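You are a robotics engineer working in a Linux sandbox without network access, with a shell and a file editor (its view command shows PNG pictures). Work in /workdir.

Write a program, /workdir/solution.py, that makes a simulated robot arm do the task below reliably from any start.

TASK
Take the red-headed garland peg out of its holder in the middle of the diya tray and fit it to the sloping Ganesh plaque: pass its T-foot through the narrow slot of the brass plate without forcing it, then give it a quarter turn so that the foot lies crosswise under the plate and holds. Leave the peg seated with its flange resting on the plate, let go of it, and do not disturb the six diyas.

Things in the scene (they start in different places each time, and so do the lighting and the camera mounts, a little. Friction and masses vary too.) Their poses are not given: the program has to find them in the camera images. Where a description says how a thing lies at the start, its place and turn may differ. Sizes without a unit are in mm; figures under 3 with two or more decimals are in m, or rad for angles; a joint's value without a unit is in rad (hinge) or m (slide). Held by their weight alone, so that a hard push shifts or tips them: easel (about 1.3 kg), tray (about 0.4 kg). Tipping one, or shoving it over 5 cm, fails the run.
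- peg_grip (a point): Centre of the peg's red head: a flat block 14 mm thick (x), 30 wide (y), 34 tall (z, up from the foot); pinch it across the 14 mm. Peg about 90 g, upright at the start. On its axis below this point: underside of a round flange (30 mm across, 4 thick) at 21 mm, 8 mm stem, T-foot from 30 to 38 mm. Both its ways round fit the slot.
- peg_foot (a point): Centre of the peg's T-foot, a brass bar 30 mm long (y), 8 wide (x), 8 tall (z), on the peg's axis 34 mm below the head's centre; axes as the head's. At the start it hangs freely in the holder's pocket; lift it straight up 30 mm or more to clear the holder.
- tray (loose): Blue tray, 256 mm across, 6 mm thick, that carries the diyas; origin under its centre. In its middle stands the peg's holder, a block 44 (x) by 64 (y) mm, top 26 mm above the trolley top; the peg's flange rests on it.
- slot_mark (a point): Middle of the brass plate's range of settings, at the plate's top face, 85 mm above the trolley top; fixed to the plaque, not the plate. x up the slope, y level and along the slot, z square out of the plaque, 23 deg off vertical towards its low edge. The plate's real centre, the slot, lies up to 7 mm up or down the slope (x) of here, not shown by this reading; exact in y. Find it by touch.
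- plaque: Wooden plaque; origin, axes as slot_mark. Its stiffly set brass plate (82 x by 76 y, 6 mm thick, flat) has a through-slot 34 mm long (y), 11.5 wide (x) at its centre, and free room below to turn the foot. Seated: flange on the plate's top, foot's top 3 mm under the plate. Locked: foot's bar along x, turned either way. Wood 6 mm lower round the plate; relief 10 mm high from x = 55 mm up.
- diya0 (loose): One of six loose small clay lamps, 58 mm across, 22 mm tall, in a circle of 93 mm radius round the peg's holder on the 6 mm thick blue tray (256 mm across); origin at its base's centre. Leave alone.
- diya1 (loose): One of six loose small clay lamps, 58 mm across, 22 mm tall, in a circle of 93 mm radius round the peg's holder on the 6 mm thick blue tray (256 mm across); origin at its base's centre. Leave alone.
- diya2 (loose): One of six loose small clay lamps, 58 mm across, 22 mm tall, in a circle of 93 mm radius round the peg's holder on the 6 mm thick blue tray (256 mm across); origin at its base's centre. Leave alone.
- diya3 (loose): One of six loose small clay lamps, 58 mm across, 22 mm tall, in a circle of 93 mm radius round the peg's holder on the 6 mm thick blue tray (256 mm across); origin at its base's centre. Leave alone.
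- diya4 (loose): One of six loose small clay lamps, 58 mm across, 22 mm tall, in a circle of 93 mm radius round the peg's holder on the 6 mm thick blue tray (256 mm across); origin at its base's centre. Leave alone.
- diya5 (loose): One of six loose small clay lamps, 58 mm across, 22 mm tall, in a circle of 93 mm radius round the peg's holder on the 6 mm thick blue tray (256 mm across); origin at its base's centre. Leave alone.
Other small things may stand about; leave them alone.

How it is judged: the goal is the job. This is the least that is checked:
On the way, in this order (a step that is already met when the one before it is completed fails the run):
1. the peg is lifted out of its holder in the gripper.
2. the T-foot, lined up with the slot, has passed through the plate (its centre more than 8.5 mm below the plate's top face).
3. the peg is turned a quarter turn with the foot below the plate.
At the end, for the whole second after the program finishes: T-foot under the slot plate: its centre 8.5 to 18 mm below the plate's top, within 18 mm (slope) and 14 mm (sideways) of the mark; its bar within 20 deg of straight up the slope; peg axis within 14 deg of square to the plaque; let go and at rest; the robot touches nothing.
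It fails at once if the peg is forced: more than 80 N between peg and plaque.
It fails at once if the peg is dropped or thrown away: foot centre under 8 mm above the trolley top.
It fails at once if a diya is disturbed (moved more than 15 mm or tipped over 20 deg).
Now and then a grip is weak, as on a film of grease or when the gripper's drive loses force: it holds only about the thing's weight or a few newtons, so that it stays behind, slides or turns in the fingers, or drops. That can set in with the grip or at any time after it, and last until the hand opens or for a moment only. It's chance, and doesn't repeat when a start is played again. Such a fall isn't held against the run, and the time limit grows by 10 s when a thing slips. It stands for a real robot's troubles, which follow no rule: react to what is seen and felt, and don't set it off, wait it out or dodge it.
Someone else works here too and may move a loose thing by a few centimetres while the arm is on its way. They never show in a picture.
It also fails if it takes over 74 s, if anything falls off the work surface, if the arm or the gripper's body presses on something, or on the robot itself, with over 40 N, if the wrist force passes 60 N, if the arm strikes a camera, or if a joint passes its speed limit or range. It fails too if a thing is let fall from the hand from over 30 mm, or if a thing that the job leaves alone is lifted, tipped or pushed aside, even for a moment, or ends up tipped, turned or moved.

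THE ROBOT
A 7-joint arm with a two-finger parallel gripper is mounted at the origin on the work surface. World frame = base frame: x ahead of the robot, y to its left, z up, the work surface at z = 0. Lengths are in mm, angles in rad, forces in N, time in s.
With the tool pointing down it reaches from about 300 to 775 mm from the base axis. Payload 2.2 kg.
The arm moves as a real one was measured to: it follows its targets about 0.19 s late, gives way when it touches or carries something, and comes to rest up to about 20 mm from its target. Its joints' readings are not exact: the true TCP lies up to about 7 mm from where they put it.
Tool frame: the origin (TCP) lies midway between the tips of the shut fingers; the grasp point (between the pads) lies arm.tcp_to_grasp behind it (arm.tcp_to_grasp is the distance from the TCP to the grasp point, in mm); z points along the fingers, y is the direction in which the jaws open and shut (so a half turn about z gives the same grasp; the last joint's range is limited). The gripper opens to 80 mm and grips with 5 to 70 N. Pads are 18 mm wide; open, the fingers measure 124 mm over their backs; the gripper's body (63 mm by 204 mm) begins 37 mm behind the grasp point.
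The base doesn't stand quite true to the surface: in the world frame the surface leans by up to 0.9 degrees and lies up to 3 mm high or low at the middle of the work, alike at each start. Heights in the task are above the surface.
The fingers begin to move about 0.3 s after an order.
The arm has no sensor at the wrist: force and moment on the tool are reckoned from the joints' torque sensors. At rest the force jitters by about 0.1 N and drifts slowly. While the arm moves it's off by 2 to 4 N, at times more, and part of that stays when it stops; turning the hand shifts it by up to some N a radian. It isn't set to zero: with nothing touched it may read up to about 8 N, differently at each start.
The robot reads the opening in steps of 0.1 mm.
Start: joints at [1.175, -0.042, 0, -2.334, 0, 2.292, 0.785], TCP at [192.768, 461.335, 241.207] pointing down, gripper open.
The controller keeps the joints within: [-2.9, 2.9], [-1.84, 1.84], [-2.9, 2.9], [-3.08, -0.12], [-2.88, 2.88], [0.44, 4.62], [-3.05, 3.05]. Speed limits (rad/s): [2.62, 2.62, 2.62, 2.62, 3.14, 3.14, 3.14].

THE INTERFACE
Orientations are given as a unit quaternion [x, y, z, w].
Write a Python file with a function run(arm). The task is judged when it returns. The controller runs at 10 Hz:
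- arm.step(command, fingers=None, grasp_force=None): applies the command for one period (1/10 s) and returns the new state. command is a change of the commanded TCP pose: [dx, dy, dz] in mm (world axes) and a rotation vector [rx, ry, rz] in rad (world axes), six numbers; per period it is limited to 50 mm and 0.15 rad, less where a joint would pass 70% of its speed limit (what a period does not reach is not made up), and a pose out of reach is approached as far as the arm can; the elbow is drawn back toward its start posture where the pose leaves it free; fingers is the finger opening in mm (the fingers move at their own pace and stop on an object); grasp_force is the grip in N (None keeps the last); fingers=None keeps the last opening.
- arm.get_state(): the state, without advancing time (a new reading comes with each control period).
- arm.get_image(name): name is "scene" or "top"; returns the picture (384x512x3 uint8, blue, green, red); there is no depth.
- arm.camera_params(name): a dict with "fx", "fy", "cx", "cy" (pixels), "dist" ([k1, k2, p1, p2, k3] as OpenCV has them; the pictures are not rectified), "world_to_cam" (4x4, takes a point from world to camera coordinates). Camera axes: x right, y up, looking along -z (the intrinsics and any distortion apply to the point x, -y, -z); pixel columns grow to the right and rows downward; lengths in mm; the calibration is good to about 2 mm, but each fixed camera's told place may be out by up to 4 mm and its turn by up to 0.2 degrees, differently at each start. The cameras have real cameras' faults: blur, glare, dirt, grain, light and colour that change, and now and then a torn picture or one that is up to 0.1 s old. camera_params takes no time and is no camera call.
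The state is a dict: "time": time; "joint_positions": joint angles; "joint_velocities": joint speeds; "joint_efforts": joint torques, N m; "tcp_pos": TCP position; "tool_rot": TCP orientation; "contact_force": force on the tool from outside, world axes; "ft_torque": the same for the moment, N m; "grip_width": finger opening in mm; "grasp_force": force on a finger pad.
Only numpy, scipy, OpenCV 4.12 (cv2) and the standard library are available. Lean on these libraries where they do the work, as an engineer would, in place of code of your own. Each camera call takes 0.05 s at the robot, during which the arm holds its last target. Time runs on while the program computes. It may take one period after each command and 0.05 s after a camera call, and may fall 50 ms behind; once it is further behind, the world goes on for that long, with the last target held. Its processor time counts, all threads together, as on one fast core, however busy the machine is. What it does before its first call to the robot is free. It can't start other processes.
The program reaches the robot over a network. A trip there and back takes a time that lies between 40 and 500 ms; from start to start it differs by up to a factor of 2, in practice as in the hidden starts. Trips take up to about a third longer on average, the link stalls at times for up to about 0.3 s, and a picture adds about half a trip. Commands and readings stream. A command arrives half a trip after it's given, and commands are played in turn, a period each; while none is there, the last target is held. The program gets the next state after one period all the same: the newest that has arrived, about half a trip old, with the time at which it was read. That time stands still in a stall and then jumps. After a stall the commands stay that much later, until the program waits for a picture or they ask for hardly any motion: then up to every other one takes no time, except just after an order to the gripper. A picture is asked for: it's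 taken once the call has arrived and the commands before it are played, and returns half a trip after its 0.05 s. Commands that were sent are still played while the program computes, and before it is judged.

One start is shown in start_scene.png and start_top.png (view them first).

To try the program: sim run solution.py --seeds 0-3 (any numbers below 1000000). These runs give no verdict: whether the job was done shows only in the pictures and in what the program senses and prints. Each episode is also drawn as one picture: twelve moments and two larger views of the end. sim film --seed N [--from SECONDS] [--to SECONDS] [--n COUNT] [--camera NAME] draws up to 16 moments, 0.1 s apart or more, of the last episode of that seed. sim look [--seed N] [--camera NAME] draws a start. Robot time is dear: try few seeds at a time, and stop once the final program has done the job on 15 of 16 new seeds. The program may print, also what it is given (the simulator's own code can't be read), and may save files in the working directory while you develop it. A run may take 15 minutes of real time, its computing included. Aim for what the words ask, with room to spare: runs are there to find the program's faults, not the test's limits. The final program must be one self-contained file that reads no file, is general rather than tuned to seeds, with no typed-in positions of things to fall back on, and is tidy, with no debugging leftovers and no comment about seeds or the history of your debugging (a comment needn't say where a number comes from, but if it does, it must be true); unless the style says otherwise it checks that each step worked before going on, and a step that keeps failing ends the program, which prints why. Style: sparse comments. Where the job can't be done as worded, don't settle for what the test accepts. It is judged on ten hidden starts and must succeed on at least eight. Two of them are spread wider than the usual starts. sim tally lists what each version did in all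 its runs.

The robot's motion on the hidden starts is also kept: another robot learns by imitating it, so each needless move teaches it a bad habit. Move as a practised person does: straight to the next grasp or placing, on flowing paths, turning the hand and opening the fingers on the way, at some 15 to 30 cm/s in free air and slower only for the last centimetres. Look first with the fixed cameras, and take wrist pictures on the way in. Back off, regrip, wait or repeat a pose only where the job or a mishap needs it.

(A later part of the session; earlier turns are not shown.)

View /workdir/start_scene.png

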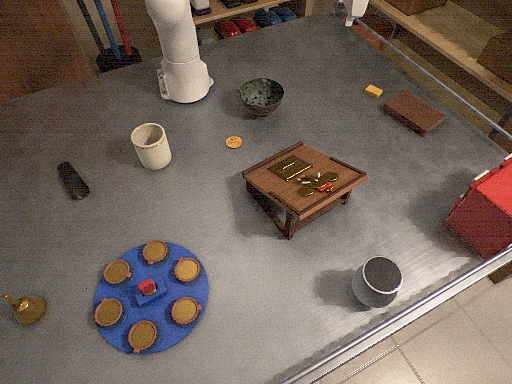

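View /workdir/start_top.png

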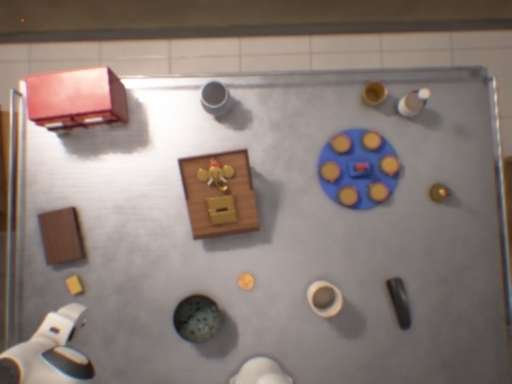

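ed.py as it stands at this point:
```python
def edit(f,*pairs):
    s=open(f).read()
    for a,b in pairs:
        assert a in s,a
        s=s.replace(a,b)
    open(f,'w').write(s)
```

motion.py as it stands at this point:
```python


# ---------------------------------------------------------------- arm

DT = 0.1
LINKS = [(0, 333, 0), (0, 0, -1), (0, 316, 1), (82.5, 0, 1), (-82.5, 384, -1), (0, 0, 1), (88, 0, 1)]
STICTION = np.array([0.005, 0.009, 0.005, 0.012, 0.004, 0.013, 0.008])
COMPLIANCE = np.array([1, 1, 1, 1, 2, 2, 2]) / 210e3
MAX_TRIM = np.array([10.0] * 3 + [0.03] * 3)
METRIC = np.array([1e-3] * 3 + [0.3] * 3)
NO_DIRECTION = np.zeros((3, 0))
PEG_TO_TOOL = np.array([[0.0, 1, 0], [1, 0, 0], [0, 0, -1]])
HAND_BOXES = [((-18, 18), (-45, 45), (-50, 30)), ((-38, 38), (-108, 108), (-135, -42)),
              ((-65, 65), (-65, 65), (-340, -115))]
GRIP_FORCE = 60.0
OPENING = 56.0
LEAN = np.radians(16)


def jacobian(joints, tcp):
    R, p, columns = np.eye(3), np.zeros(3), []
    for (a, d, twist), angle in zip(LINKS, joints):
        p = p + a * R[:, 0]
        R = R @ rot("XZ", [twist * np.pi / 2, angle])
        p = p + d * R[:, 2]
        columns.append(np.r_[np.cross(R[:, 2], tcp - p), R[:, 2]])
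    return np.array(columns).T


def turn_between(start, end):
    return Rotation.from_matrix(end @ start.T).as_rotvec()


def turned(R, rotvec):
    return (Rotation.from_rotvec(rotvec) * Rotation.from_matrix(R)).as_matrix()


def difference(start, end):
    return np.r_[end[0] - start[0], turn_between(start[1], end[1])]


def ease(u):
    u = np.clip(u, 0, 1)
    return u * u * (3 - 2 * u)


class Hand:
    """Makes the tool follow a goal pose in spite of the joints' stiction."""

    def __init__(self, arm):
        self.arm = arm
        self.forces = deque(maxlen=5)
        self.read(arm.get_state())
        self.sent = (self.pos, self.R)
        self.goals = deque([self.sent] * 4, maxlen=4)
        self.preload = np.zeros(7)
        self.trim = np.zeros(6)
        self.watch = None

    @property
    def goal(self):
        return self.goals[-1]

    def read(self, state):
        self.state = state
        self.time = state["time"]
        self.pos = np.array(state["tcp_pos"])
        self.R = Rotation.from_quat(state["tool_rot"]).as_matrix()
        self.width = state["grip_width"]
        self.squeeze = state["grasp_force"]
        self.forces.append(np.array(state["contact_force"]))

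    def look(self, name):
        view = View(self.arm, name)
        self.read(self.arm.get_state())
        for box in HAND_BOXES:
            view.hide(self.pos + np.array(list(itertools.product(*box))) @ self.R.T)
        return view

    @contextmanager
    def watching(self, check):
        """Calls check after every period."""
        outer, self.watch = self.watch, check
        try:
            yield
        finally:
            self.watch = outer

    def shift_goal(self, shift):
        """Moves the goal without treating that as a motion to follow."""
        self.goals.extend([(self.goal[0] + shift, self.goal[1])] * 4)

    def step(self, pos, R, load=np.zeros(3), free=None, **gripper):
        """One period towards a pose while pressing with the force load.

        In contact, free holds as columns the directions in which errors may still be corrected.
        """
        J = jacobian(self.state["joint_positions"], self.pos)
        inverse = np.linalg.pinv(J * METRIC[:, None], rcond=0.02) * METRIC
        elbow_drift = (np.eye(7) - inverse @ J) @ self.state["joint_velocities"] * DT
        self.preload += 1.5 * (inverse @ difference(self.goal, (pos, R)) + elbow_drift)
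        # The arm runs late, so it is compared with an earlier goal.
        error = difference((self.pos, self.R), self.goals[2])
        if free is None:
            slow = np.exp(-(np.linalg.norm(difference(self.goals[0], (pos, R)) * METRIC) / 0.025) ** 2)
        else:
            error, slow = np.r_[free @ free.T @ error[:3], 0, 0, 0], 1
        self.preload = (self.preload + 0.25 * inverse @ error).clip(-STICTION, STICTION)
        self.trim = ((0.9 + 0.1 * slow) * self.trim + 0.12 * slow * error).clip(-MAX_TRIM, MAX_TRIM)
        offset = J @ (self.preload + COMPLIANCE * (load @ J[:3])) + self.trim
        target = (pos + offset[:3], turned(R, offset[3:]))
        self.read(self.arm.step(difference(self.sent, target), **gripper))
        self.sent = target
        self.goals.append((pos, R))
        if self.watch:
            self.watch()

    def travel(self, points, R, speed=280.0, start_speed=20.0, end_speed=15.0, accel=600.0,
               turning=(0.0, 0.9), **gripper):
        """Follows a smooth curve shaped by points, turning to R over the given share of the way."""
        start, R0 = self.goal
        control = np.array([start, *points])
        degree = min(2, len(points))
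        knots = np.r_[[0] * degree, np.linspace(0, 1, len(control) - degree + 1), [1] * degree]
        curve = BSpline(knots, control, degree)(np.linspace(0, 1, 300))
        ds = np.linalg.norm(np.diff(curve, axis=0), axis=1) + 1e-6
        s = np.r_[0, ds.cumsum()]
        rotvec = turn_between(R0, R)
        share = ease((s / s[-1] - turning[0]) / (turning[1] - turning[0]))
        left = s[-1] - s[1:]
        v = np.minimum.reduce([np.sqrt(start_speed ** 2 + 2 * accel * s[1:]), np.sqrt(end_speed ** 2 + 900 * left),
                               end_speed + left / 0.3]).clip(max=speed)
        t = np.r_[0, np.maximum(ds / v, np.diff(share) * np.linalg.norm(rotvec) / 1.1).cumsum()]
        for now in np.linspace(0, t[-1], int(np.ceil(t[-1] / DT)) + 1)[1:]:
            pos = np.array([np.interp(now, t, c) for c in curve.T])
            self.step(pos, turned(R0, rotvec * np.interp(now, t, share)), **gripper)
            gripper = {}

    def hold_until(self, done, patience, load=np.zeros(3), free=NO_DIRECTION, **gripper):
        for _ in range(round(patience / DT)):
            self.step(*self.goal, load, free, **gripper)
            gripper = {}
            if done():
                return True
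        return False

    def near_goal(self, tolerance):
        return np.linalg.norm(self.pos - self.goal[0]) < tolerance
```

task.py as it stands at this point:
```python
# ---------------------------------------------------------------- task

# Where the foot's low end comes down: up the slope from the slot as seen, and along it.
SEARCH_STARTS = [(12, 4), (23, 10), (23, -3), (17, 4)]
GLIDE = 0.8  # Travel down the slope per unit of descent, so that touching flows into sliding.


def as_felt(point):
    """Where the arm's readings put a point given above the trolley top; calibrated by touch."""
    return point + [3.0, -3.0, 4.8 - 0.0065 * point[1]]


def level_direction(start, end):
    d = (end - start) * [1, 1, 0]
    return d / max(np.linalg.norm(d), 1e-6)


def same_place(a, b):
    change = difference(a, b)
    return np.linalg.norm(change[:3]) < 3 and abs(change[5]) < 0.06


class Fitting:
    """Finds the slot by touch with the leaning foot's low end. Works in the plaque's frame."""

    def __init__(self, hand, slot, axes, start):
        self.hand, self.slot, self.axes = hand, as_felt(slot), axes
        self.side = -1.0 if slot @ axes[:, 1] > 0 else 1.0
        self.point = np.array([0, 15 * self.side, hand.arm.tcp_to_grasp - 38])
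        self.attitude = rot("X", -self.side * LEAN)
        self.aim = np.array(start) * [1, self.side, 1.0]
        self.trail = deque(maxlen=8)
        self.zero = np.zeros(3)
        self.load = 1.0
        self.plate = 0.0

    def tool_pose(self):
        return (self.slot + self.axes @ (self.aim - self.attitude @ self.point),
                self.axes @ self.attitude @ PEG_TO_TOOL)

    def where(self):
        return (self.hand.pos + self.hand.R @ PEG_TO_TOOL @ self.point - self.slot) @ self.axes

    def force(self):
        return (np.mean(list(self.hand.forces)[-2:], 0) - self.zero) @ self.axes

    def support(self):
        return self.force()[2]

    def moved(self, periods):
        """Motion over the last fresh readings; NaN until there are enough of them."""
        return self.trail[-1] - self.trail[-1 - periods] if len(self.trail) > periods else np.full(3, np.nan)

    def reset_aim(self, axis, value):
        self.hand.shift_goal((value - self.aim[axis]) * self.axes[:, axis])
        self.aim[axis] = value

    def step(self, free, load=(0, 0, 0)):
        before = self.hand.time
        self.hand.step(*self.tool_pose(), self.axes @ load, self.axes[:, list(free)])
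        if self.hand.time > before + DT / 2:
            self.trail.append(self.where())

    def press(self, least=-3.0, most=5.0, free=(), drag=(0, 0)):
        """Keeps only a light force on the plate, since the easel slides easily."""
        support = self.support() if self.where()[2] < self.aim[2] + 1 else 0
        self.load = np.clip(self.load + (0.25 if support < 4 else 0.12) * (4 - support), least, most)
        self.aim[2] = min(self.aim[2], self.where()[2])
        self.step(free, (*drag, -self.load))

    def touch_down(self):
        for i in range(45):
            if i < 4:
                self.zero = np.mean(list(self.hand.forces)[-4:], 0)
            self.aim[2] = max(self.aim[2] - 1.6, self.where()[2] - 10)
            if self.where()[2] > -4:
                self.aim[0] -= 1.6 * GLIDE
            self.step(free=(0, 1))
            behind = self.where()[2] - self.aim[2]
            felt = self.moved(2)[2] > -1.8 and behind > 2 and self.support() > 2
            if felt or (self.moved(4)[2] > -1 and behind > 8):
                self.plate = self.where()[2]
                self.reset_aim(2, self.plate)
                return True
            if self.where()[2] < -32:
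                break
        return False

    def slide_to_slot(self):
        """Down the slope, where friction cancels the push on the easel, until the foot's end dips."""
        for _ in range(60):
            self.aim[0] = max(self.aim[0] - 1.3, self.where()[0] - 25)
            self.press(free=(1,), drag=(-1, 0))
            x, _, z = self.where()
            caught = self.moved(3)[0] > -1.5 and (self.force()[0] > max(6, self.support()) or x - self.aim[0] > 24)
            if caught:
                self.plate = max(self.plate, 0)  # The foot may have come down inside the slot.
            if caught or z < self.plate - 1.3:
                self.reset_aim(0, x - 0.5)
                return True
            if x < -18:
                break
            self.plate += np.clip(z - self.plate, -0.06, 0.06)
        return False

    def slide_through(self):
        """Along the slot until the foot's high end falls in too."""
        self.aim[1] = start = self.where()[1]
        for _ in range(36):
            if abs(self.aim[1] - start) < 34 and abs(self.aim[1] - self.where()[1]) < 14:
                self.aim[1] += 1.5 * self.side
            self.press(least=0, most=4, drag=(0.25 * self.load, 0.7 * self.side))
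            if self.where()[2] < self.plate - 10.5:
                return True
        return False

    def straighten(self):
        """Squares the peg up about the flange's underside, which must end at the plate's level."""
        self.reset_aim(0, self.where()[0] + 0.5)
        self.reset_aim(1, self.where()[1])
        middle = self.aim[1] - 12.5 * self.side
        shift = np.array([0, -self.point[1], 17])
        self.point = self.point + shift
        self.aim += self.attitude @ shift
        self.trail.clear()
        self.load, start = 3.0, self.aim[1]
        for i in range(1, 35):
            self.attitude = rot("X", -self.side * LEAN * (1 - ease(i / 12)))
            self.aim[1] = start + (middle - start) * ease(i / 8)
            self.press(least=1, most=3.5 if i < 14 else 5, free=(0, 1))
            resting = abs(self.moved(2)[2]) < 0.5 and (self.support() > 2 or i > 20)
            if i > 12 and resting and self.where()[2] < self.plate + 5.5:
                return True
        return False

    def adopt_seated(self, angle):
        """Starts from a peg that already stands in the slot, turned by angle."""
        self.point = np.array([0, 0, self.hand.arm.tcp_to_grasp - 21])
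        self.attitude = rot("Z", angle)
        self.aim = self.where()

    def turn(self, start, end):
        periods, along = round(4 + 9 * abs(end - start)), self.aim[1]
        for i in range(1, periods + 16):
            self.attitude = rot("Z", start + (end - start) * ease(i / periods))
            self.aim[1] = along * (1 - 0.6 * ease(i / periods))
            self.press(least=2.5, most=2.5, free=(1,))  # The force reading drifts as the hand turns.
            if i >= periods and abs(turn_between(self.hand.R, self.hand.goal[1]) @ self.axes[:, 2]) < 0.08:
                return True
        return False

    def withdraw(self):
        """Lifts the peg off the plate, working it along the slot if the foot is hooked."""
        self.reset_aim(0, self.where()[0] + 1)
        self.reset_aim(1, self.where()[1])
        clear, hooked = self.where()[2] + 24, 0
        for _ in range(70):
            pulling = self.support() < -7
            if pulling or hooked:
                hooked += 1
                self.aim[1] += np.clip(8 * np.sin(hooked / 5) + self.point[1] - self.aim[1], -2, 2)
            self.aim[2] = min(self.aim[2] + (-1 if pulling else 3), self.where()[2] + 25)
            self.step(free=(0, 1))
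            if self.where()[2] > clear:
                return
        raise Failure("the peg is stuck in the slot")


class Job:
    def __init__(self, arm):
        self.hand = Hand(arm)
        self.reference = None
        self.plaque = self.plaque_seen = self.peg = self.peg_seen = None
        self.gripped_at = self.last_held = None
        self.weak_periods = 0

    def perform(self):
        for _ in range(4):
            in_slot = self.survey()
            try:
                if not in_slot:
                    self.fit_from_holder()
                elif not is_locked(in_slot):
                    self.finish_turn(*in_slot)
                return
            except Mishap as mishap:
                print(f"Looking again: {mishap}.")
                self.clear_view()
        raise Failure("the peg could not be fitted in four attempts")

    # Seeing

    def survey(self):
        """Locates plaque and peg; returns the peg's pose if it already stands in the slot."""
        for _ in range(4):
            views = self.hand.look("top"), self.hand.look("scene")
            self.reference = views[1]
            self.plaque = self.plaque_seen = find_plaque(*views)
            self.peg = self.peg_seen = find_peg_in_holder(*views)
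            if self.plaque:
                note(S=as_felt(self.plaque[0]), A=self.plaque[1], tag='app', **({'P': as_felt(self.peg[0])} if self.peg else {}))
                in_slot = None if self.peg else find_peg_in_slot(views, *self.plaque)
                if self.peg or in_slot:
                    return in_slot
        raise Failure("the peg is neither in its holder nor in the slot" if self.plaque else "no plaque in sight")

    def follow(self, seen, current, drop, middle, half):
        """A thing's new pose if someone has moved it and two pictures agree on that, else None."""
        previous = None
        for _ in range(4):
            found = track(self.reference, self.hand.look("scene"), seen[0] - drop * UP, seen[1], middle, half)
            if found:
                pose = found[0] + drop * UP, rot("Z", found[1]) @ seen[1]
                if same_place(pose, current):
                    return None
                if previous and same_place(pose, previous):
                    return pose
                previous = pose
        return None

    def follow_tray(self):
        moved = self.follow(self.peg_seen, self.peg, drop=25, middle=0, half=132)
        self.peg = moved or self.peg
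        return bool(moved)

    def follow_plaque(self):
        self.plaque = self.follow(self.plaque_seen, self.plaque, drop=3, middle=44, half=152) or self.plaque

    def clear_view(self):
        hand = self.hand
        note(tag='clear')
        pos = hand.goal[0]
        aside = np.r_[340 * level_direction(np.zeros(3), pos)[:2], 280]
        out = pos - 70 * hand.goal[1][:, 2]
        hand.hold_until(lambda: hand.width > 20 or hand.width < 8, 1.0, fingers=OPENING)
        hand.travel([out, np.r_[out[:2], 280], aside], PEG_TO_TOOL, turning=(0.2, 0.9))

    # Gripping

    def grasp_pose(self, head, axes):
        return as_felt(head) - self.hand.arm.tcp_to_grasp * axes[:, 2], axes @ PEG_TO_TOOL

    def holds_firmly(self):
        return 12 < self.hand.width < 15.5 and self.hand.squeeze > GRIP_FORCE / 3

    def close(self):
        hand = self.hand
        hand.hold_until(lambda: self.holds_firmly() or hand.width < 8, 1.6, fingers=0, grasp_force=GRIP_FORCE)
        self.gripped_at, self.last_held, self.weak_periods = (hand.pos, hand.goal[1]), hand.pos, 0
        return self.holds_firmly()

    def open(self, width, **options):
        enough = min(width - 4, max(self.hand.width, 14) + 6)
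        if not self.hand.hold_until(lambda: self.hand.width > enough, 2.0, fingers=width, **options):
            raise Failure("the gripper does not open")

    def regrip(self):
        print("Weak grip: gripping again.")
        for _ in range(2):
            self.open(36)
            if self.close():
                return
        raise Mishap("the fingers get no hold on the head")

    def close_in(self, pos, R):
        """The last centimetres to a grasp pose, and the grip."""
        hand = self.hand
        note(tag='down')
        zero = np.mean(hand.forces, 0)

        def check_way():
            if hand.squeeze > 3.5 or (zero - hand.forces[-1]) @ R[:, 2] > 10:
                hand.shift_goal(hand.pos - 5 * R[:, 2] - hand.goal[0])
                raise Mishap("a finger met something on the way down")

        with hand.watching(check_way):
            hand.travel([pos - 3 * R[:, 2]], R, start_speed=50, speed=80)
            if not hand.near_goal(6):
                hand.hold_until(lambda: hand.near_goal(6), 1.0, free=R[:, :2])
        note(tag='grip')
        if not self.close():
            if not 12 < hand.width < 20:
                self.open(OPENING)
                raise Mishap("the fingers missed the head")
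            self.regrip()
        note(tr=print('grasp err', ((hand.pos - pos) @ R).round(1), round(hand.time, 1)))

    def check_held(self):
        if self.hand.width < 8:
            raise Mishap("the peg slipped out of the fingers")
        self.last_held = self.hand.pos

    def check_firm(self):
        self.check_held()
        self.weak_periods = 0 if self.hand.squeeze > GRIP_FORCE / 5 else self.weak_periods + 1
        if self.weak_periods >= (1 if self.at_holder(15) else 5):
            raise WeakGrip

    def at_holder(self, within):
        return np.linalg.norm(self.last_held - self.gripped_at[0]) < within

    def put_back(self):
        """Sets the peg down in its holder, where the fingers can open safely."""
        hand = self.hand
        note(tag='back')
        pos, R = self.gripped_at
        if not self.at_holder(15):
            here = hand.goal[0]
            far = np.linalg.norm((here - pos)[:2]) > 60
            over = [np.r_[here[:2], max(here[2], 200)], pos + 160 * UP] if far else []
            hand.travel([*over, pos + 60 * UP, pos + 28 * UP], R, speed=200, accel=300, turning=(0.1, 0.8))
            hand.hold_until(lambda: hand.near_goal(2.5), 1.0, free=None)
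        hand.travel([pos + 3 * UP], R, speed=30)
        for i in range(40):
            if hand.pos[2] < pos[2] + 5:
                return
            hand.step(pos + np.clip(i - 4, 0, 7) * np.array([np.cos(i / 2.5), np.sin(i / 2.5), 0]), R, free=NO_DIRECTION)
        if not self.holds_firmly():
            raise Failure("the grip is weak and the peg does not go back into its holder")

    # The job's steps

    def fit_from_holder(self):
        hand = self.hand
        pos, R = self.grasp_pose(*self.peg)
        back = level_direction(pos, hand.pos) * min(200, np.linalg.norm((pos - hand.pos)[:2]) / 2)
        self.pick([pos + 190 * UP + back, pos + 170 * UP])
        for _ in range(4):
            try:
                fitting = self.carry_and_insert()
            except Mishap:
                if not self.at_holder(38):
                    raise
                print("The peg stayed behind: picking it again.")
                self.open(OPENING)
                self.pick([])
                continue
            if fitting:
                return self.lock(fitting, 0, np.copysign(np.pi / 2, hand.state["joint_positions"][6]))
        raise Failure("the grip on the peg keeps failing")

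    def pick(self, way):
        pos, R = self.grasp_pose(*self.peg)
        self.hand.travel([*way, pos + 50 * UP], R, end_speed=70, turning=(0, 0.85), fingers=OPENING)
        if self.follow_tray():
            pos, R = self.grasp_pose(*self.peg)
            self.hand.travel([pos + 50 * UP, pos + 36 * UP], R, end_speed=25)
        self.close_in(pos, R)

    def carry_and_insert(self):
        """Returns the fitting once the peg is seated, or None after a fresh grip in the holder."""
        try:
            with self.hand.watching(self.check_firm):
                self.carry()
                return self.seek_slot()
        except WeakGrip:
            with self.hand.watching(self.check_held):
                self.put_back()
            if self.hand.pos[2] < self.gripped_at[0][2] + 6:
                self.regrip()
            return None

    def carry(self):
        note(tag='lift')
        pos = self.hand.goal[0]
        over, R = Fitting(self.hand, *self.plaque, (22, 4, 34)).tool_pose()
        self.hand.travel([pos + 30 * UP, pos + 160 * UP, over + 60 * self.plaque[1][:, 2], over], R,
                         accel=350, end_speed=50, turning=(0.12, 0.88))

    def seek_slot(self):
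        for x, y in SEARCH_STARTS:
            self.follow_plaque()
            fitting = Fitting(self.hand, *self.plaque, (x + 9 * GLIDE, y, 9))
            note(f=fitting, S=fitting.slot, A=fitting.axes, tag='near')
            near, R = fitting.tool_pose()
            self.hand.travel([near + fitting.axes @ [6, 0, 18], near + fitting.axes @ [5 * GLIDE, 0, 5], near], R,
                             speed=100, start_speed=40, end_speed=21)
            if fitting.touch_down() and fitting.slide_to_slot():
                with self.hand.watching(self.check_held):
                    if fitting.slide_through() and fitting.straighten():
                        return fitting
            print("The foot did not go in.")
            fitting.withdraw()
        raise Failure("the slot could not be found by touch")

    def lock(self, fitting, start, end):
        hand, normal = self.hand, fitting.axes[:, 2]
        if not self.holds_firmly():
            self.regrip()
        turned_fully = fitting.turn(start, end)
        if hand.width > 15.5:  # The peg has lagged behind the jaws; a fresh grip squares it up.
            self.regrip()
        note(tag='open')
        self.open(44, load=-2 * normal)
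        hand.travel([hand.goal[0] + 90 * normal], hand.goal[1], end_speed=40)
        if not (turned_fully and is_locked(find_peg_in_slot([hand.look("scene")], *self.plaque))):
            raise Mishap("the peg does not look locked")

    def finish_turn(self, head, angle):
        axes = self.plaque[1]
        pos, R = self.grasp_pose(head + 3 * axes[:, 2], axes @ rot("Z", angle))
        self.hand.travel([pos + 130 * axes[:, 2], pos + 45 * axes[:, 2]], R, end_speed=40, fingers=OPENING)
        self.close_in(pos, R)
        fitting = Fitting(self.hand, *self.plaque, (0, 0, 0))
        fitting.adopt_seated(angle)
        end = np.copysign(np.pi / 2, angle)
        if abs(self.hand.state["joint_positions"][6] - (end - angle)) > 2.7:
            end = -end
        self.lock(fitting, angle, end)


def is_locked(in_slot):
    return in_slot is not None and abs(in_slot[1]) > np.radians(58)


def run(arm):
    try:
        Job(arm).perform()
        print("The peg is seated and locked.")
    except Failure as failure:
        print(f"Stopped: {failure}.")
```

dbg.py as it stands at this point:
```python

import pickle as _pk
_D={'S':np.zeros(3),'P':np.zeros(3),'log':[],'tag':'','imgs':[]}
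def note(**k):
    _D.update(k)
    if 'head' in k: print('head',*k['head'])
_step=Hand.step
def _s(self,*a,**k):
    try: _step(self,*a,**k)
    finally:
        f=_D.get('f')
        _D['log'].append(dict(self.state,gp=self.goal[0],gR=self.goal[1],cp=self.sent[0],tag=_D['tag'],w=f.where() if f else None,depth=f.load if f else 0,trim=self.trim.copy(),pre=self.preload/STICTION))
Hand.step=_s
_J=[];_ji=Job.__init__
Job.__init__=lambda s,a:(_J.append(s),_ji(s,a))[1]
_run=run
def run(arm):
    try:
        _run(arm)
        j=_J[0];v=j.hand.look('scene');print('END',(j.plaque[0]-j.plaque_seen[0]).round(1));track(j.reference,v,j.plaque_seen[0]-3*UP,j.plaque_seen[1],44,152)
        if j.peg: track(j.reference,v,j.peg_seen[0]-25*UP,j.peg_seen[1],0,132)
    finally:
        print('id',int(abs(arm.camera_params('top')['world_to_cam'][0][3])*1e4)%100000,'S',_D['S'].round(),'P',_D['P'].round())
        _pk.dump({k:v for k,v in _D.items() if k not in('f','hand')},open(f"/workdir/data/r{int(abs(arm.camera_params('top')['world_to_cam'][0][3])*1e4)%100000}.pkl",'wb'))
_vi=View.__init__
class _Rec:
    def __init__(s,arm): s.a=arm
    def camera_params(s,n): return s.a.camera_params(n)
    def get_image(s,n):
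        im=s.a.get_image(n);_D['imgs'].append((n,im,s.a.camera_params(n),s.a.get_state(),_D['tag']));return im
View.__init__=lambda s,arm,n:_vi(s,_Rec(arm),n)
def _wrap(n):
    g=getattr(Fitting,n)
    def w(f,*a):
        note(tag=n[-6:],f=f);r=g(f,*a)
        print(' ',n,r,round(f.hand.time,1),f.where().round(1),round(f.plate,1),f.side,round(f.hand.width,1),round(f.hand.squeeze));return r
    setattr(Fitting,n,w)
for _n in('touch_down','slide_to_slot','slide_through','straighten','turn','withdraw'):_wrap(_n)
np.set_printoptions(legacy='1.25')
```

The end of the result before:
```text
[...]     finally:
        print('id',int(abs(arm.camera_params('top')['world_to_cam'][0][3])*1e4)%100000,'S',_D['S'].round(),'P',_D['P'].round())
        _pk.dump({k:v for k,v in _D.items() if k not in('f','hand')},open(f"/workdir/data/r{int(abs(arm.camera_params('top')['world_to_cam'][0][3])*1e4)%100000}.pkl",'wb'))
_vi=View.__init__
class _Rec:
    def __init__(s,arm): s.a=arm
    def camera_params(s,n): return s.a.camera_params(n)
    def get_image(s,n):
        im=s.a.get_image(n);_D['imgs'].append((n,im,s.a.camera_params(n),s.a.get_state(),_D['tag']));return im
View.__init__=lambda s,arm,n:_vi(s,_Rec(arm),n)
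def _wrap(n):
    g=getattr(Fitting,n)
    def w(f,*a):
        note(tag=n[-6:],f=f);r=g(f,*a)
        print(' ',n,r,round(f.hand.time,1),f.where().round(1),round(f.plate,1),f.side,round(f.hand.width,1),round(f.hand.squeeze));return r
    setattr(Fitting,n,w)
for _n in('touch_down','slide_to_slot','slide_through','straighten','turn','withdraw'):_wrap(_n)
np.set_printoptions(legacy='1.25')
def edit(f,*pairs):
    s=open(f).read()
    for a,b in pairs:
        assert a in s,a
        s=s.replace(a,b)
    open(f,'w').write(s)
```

```bash
cd /workdir && python3 - <<'E'
from ed import edit
edit('motion.py',
("METRIC =","MAX_JOINT_STEP = np.array([0.12] * 4 + [0.15] * 3)\nMETRIC ="),
('''    def step(self, pos, R, load''','''    def kinematics(self):
        J = jacobian(self.state["joint_positions"], self.pos)
        return J, np.linalg.pinv(J * METRIC[:, None], rcond=0.02) * METRIC

    def pace(self, pose):
        """The share of the way to a pose that the joints can comfortably make in one period."""
        joint_steps = self.kinematics()[1] @ difference(self.goal, pose)
        return 1 / max(*abs(joint_steps) / MAX_JOINT_STEP, 1)

    def step(self, pos, R, load'''),
('''        J = jacobian(self.state["joint_positions"], self.pos)
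        inverse = np.linalg.pinv(J * METRIC[:, None], rcond=0.02) * METRIC
''','''        J, inverse = self.kinematics()
'''),
('''        for now in np.linspace(0, t[-1], int(np.ceil(t[-1] / DT)) + 1)[1:]:
            pos = np.array([np.interp(now, t, c) for c in curve.T])
            self.step(pos, turned(R0, rotvec * np.interp(now, t, share)), **gripper)
''','''
        def pose_at(time):
            return np.array([np.interp(time, t, c) for c in curve.T]), turned(R0, rotvec * np.interp(time, t, share))

        now, period = 0.0, t[-1] / np.ceil(t[-1] / DT)
        while now < t[-1] - 1e-6:
            now += period * self.pace(pose_at(now + period))
            self.step(*pose_at(now), **gripper)
'''))
edit('task.py',
('''        self.load, start = 3.0, self.aim[1]
        for i in range(1, 35):
            self.attitude = rot("X", -self.side * LEAN * (1 - ease(i / 12)))
            self.aim[1] = start + (middle - start) * ease(i / 8)
            self.press(least=1, most=3.5 if i < 14 else 5, free=(0, 1))
            resting = abs(self.moved(2)[2]) < 0.5 and (self.support() > 2 or i > 20)
            if i > 12 and resting and self.where()[2] < self.plate + 5.5:
''','''        self.load, start, progress = 3.0, self.aim[1], 0.0
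        while progress < 2.8:
            self.lean(1 - ease(progress + 1 / 12))
            progress += self.hand.pace((self.hand.goal[0], self.tool_pose()[1])) / 12
            self.lean(1 - ease(progress))
            self.aim[1] = start + (middle - start) * ease(1.5 * progress)
            self.press(least=1, most=3.5 if progress < 1.1 else 5, free=(0, 1))
            resting = abs(self.moved(2)[2]) < 0.5 and (self.support() > 2 or progress > 1.7)
            if progress > 1.05 and resting and self.where()[2] < self.plate + 5.5:
'''),
('''        self.attitude = rot("X", -self.side * LEAN)
''','''        self.lean(1)
'''),
('''    def tool_pose(self):''','''    def lean(self, share):
        self.attitude = rot("X", -self.side * LEAN * share)

    def tool_pose(self):'''))
edit('dbg.py',("        print('id',","        print('vmax',(np.abs([l['joint_velocities'] for l in _D['log']]).max(0)/([2.62]*4+[3.14]*3)).round(2),'F',np.linalg.norm([l['contact_force'] for l in _D['log']],axis=1).max().round(1))\n        print('id',"))
E
cat vision.py motion.py task.py dbg.py > dev.py; sim run dev.py --seeds 3,11 | grep -v drawn
```

```text
seed 3: ran (17.27 s, 0.44 s of it while the program computed)
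  peaks (forces smoothed over 0.04 s; joint_speed as a share of its limit): {'wrist_N': 10.74, 'joint_speed': 0.62}; upsets: ['easel was moved 25 mm at 5.9 s']
  printed:
    head 2 0.08 148 [2.8 1.2 4.1 2. ]
    track 0.81 [ 0. -0.  0.] 0.0
    grasp err [ 2.   0.8 -1.3] 4.3
    track 0.85 [-12.5  20.9   0. ] 0.0
    track 0.83 [-12.5  21.3  -0. ] 0.0
      touch_down True 8.8 [15.1  3.3  2.5] 2.5 1.0 13.7 60
      slide_to_slot True 9.6 [-3.6  5.1 -0.9] 2.1 1.0 13.7 60
      slide_through True 10.4 [-3.2 18.4 -9.4] 2.1 1.0 13.7 60
      straighten True 12.3 [-2.4  4.2  2.5] 2.1 1.0 13.7 60
      turn True 14.2 [-2.5  1.7  2.8] 2.1 1.0 13.7 60
    head 1 0.05 84 [-8.4  1.7]
    The peg is seated and locked.
    END [-12.5  21.3  -0. ]
    track 0.79 [-12.5  21.3  -0. ] 0.0
    track 0.93 [ 0.3 -0.5  0. ] 0.0
    vmax [0.59 0.24 0.55 0.13 0.28 0.17 0.26] F 14.0
    id 15324 S [ 543. -115.   91.] P [474. 239.  50.]
seed 11: ran (18.95 s, 0.38 s of it while the program computed)
  peaks (forces smoothed over 0.04 s; joint_speed as a share of its limit): {'wrist_N': 9.05, 'joint_speed': 0.66}
  printed:
    head 2 0.06 128 [-0.3 -0.  -0.2 -0.1]
    track 0.74 [-0.  0.  0.] 0.0
    grasp err [ 1.1  1.9 -1.2] 5.8
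    track 0.83 [ 0.1 -0.4  0. ] 0.0
      touch_down True 10.9 [ 9.6  1.9 -2.1] -2.1 -1.0 13.7 60
      slide_to_slot True 11.2 [-1.8  1.  -3.7] -2.3 -1.0 13.7 60
      slide_through True 11.6 [ -5.6 -10.2 -15.6] -2.3 -1.0 13.7 60
      straighten True 13.7 [-3.8  0.2 -0.3] -2.3 -1.0 13.7 60
      turn True 15.7 [-1.9  4.3 -0.6] -2.3 -1.0 13.7 60
    head 1 0.11 86 [-3.6 -6.4]
    The peg is seated and locked.
    END [0. 0. 0.]
    track 0.75 [-2.3  0.4  0. ] 0.0
    track 0.95 [ 0.3 -0.3  0. ] 0.0
    vmax [0.2  0.26 0.15 0.29 0.64 0.21 0.64] F 10.4
    id 8084 S [483. 295.  88.] P [ 619. -199.   53.]
2 run
```

```bash
cd /workdir && python3 - <<'E'
import pickle,numpy as np
np.set_printoptions(linewidth=200,suppress=True)
exec(open('vision.py').read()+open('motion.py').read())
for id,a,b in((8084,7.5,10.5),(15324,10.2,12.4)):
    L=pickle.load(open(f'data/r{id}.pkl','rb'))['log']
    for p,l in zip(L,L[1:]):
        if a<l['time']<b:
            J=jacobian(l['joint_positions'],np.array(l['tcp_pos']));inv=np.linalg.pinv(J*METRIC[:,None],rcond=.02)*METRIC
            print(round(l['time'],1),l['tag'],np.round(l['joint_positions'],2),np.round(l['joint_velocities'],1),(inv@difference((p['gp'],p['gR']),(l['gp'],l['gR']))*10).round(1),np.round(l['gp']-l['tcp_pos']))
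E
```

```text
7.5 lift [-0.07  0.15  0.06 -2.28  0.08  2.64 -0.27] [ 0.2 -0.4  0.3 -0.7  0.1  0.7 -0.1] [ 0.2 -0.3  0.3 -0.6  0.1  0.7 -0.2] [-34.  50.  10.]
7.6 lift [-0.05  0.11  0.09 -2.35  0.09  2.71 -0.28] [ 0.2 -0.3  0.3 -0.6  0.1  0.7 -0.2] [ 0.2 -0.3  0.3 -0.5  0.1  0.6 -0.1] [-32.  49.   8.]
7.7 lift [-0.02  0.08  0.11 -2.4   0.1   2.77 -0.3 ] [ 0.3 -0.3  0.2 -0.5  0.1  0.7 -0.1] [ 0.3 -0.2  0.3 -0.4  0.   0.6 -0. ] [-30.  49.   7.]
7.8 lift [ 0.01  0.06  0.14 -2.45  0.11  2.83 -0.31] [ 0.3 -0.2  0.2 -0.5  0.1  0.6 -0. ] [ 0.3 -0.1  0.3 -0.4 -0.   0.6  0.1] [-29.  51.   7.]
7.9 lift [ 0.04  0.04  0.16 -2.49  0.11  2.9  -0.31] [ 0.3 -0.1  0.2 -0.4  0.   0.6 -0. ] [ 0.3 -0.1  0.2 -0.3 -0.2  0.5  0.3] [-26.  49.   5.]
8.0 lift [ 0.07  0.03  0.18 -2.53  0.11  2.95 -0.3 ] [ 0.3 -0.1  0.2 -0.3 -0.2  0.5  0.2] [ 0.3  0.   0.2 -0.2 -0.5  0.4  0.7] [-23.  50.   4.]
8.1 lift [ 0.1   0.03  0.2  -2.55  0.05  3.   -0.24] [ 0.2 -0.   0.2 -0.2 -1.   0.4  0.9] [ 0.3  0.1  0.1 -0.1 -1.   0.3  1.1] [-21.  52.   2.]
8.2 lift [ 0.12  0.03  0.22 -2.57 -0.09  3.04 -0.12] [ 0.2 -0.   0.1 -0.1 -1.7  0.3  1.6] [ 0.3  0.2 -0.   0.1 -1.6  0.2  1.7] [-19.  53.  -2.]
8.3 lift [ 0.13  0.03  0.22 -2.57 -0.27  3.06  0.06] [ 0.2  0.   0.   0.  -2.   0.1  2. ] [ 0.3  0.2 -0.1  0.2 -1.5 -0.   1.7] [-13.  50.  -6.]
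8.4 lift [ 0.16  0.03  0.22 -2.57 -0.45  3.06  0.25] [ 0.3  0.1 -0.   0.  -1.7  0.   1.8] [ 0.3  0.3 -0.1  0.3 -1.4 -0.   1.5] [-4. 46. -8.]
8.5 lift [ 0.2   0.05  0.21 -2.56 -0.6   3.06  0.42] [ 0.5  0.2 -0.2  0.2 -1.2  0.   1.4] [ 0.3  0.4 -0.2  0.3 -1.3 -0.   1.4] [  5.  37. -11.]
8.6 lift [ 0.25  0.07  0.18 -2.53 -0.7   3.06  0.55] [ 0.5  0.3 -0.3  0.3 -0.9  0.   1.1] [ 0.3  0.4 -0.3  0.3 -1.   0.   1. ] [  8.  26. -18.]
8.7 lift [ 0.3   0.1   0.15 -2.5  -0.78  3.06  0.65] [ 0.5  0.3 -0.4  0.3 -0.7 -0.   0.8] [ 0.2  0.3 -0.3  0.2 -0.7  0.1  0.7] [  9.  16. -22.]
8.8 lift [ 0.35  0.14  0.11 -2.47 -0.84  3.06  0.72] [ 0.4  0.3 -0.4  0.3 -0.5 -0.   0.6] [ 0.1  0.2 -0.2  0.1 -0.4  0.1  0.4] [ 10.   8. -21.]
8.9 lift [ 0.39  0.17  0.07 -2.44 -0.88  3.06  0.76] [ 0.3  0.3 -0.3  0.2 -0.3  0.   0.4] [ 0.   0.  -0.   0.  -0.1  0.   0.1] [  8.   4. -13.]
9.2 near [ 0.44  0.22  0.01 -2.41 -0.91  3.08  0.8 ] [ 0.   0.1 -0.1  0.  -0.   0.   0. ] [ 0.   0.2 -0.1  0.1 -0.2  0.1  0.1] [ 5.  1. -2.]
9.3 near [ 0.45  0.23  0.   -2.41 -0.91  3.08  0.8 ] [ 0.1  0.  -0.1  0.  -0.   0.   0. ] [ 0.1  0.2 -0.2  0.1 -0.3  0.1  0.2] [ 7. -0. -7.]
9.4 near [ 0.46  0.23 -0.02 -2.4  -0.92  3.09  0.81] [ 0.2  0.1 -0.3  0.1 -0.1  0.1  0.1] [ 0.1  0.2 -0.2  0.1 -0.3  0.1  0.3] [  6.   0. -11.]
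9.5 near [ 0.48  0.24 -0.04 -2.39 -0.94  3.1   0.82] [ 0.2  0.2 -0.3  0.1 -0.2  0.1  0.2] [ 0.1  0.1 -0.2  0.1 -0.2  0.1  0.2] [  3.   2. -12.]
9.6 near [ 0.51  0.26 -0.08 -2.39 -0.96  3.11  0.84] [ 0.3  0.2 -0.3  0.1 -0.2  0.1  0.2] [ 0.1  0.1 -0.1  0.  -0.2  0.1  0.2] [ 1.  3. -9.]
9.7 near [ 0.54  0.28 -0.11 -2.38 -0.97  3.12  0.85] [ 0.3  0.2 -0.3  0.1 -0.1  0.1  0.1] [ 0.1  0.1 -0.1  0.  -0.1  0.   0.1] [ 0.  3. -6.]
9.8 h_down [ 0.57  0.29 -0.14 -2.37 -0.98  3.14  0.87] [ 0.3  0.1 -0.3  0.  -0.1  0.1  0.1] [ 0.1  0.1 -0.1  0.  -0.1  0.   0.1] [-1.  3. -3.]
9.9 h_down [ 0.6   0.3  -0.17 -2.37 -0.98  3.15  0.88] [ 0.3  0.1 -0.3  0.  -0.   0.1  0.1] [ 0.1  0.1 -0.1  0.  -0.1  0.   0.1] [-1.  2. -2.]
10.0 h_down [ 0.62  0.31 -0.2  -2.37 -0.98  3.15  0.88] [ 0.3  0.1 -0.3  0.   0.   0.1  0.1] [ 0.1  0.1 -0.1  0.  -0.1  0.1  0.1] [-1.  1. -1.]
10.1 h_down [ 0.65  0.32 -0.22 -2.37 -0.98  3.16  0.89] [ 0.3  0.1 -0.2  0.   0.   0.1  0.1] [ 0.1  0.1 -0.1  0.  -0.1  0.1  0.1] [-1.  1. -1.]
10.2 h_down [ 0.67  0.32 -0.25 -2.37 -0.98  3.17  0.89] [ 0.2  0.1 -0.2  0.  -0.   0.1  0. ] [ 0.1  0.1 -0.1  0.  -0.1  0.1  0.1] [-1.  0. -2.]
10.3 h_down [ 0.7   0.33 -0.27 -2.37 -0.98  3.18  0.9 ] [ 0.2  0.1 -0.2  0.  -0.   0.1  0. ] [ 0.1  0.1 -0.1  0.  -0.1  0.1  0.1] [-1.  0. -2.]
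10.4 h_down [ 0.72  0.33 -0.3  -2.37 -0.98  3.19  0.9 ] [ 0.2  0.1 -0.2 -0.  -0.   0.1  0. ] [ 0.1  0.1 -0.1  0.  -0.1  0.1  0.1] [-1.  1. -2.]
10.3 hrough [ 0.45  0.37 -0.71 -2.48 -0.69  3.23 -0.25] [ 0.1  0.1 -0.  -0.   0.2  0.  -0.1] [ 0.1  0.  -0.   0.   0.   0.   0. ] [-1. -2.  1.]
10.4 hrough [ 0.46  0.37 -0.72 -2.48 -0.67  3.23 -0.27] [ 0.1  0.1 -0.  -0.   0.2  0.  -0.1] [ 0.   0.1 -0.   0.   0.   0.   0. ] [-2. -1.  1.]
10.5 ighten [ 0.47  0.38 -0.72 -2.48 -0.64  3.23 -0.28] [ 0.1  0.1 -0.  -0.   0.2  0.  -0.1] [-0.2 -0.   0.2  0.1  0.  -0.  -0. ] [-0. -0.  1.]
10.6 ighten [ 0.48  0.38 -0.72 -2.48 -0.62  3.24 -0.29] [ 0.1  0.1  0.  -0.   0.2  0.  -0.1] [-0.5 -0.1  0.5  0.   0.   0.  -0.2] [-0. -2.  1.]
10.7 ighten [ 0.48  0.39 -0.72 -2.48 -0.6   3.24 -0.31] [-0.   0.   0.1 -0.   0.2 -0.  -0.2] [-0.8 -0.2  0.7  0.  -0.   0.  -0.2] [-0. -4.  1.]
10.8 ighten [ 0.46  0.39 -0.7  -2.48 -0.58  3.24 -0.33] [-0.3 -0.   0.3 -0.   0.2  0.  -0.2] [-1.  -0.2  0.9  0.  -0.   0.  -0.3] [-0. -6.  2.]
10.9 ighten [ 0.4   0.37 -0.64 -2.48 -0.57  3.24 -0.36] [-0.8 -0.2  0.7 -0.   0.1  0.  -0.3] [-1.2 -0.2  1.1  0.  -0.  -0.  -0.3] [ 0. -7.  0.]
11.0 ighten [ 0.3   0.36 -0.55 -2.48 -0.56  3.24 -0.4 ] [-1.2 -0.2  1.1  0.   0.1  0.  -0.4] [-1.4 -0.2  1.2  0.  -0.  -0.  -0.4] [ 0. -7.  1.]
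11.1 ighten [ 0.18  0.34 -0.43 -2.48 -0.55  3.24 -0.44] [-1.5 -0.2  1.4 -0.   0.1 -0.  -0.5] [-1.4 -0.2  1.3  0.   0.  -0.1 -0.4] [ 0. -7.  0.]
11.1 ighten [ 0.14  0.34 -0.4  -2.48 -0.54  3.24 -0.45] [-1.5 -0.1  1.4 -0.   0.1 -0.  -0.5] [-1.3 -0.1  1.2  0.   0.  -0.1 -0.3] [ 0. -7.  0.]
11.3 ighten [-0.14  0.32 -0.14 -2.48 -0.51  3.24 -0.55] [-1.5 -0.   1.4  0.   0.2 -0.  -0.5] [-1.4 -0.   1.3  0.   0.  -0.1 -0.3] [-0. -6.  1.]
11.4 ighten [-0.3   0.32  0.01 -2.48 -0.49  3.23 -0.61] [-1.4  0.   1.3  0.   0.3 -0.1 -0.6] [-1.2  0.   1.1  0.   0.  -0.1 -0.3] [ 0. -3.  0.]
11.5 ighten [-0.43  0.32  0.13 -2.48 -0.46  3.22 -0.66] [-1.2  0.   1.1  0.   0.3 -0.2 -0.5] [-1.   0.1  0.9  0.   0.1 -0.1 -0.3] [ 0. -0. -1.]
11.6 ighten [-0.54  0.33  0.23 -2.48 -0.43  3.2  -0.71] [-1.   0.1  0.9  0.   0.3 -0.1 -0.5] [-0.5  0.   0.5  0.   0.  -0.1 -0.2] [ 0.  2. -1.]
11.7 ighten [-0.62  0.34  0.32 -2.48 -0.4   3.19 -0.76] [-0.7  0.1  0.7  0.   0.2 -0.1 -0.4] [-0.1  0.   0.1  0.   0.  -0.  -0. ] [ 0.  4. -1.]
11.8 ighten [-0.68  0.35  0.37 -2.48 -0.38  3.19 -0.79] [-0.4  0.1  0.4  0.   0.2 -0.  -0.3] [0. 0. 0. 0. 0. 0. 0.] [ 0.  4. -1.]
11.9 ighten [-0.7   0.35  0.39 -2.47 -0.37  3.19 -0.81] [-0.1  0.   0.1  0.   0.1  0.  -0.2] [0. 0. 0. 0. 0. 0. 0.] [-0.  4. -0.]
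12.0 ighten [-0.71  0.36  0.4  -2.47 -0.36  3.19 -0.82] [ 0.   0.   0.  -0.   0.1 -0.  -0.1] [0. 0. 0. 0. 0. 0. 0.] [-1.  3.  1.]
12.1 ighten [-0.71  0.36  0.41 -2.47 -0.34  3.19 -0.83] [ 0.   0.   0.   0.   0.1 -0.  -0.1] [ 0.  0. -0.  0. -0.  0.  0.] [-0.  2.  1.]
12.2 ighten [-0.71  0.36  0.41 -2.47 -0.33  3.19 -0.84] [ 0.  -0.   0.  -0.   0.1 -0.  -0.1] [ 0.  0. -0.  0. -0.  0.  0.] [-0.  2.  0.]
12.3 ighten [-0.71  0.36  0.41 -2.48 -0.32  3.19 -0.85] [-0.  -0.   0.  -0.   0.1  0.  -0.1] [ 0.  0. -0.  0. -0.  0.  0.] [-0.  2. -0.]
12.4 turn [-0.71  0.36  0.41 -2.48 -0.31  3.19 -0.86] [ 0.  -0.   0.  -0.   0.1  0.  -0.1] [ 0.  -0.  -0.  -0.   0.1  0.   0.1] [-0.  2.  0.]
```

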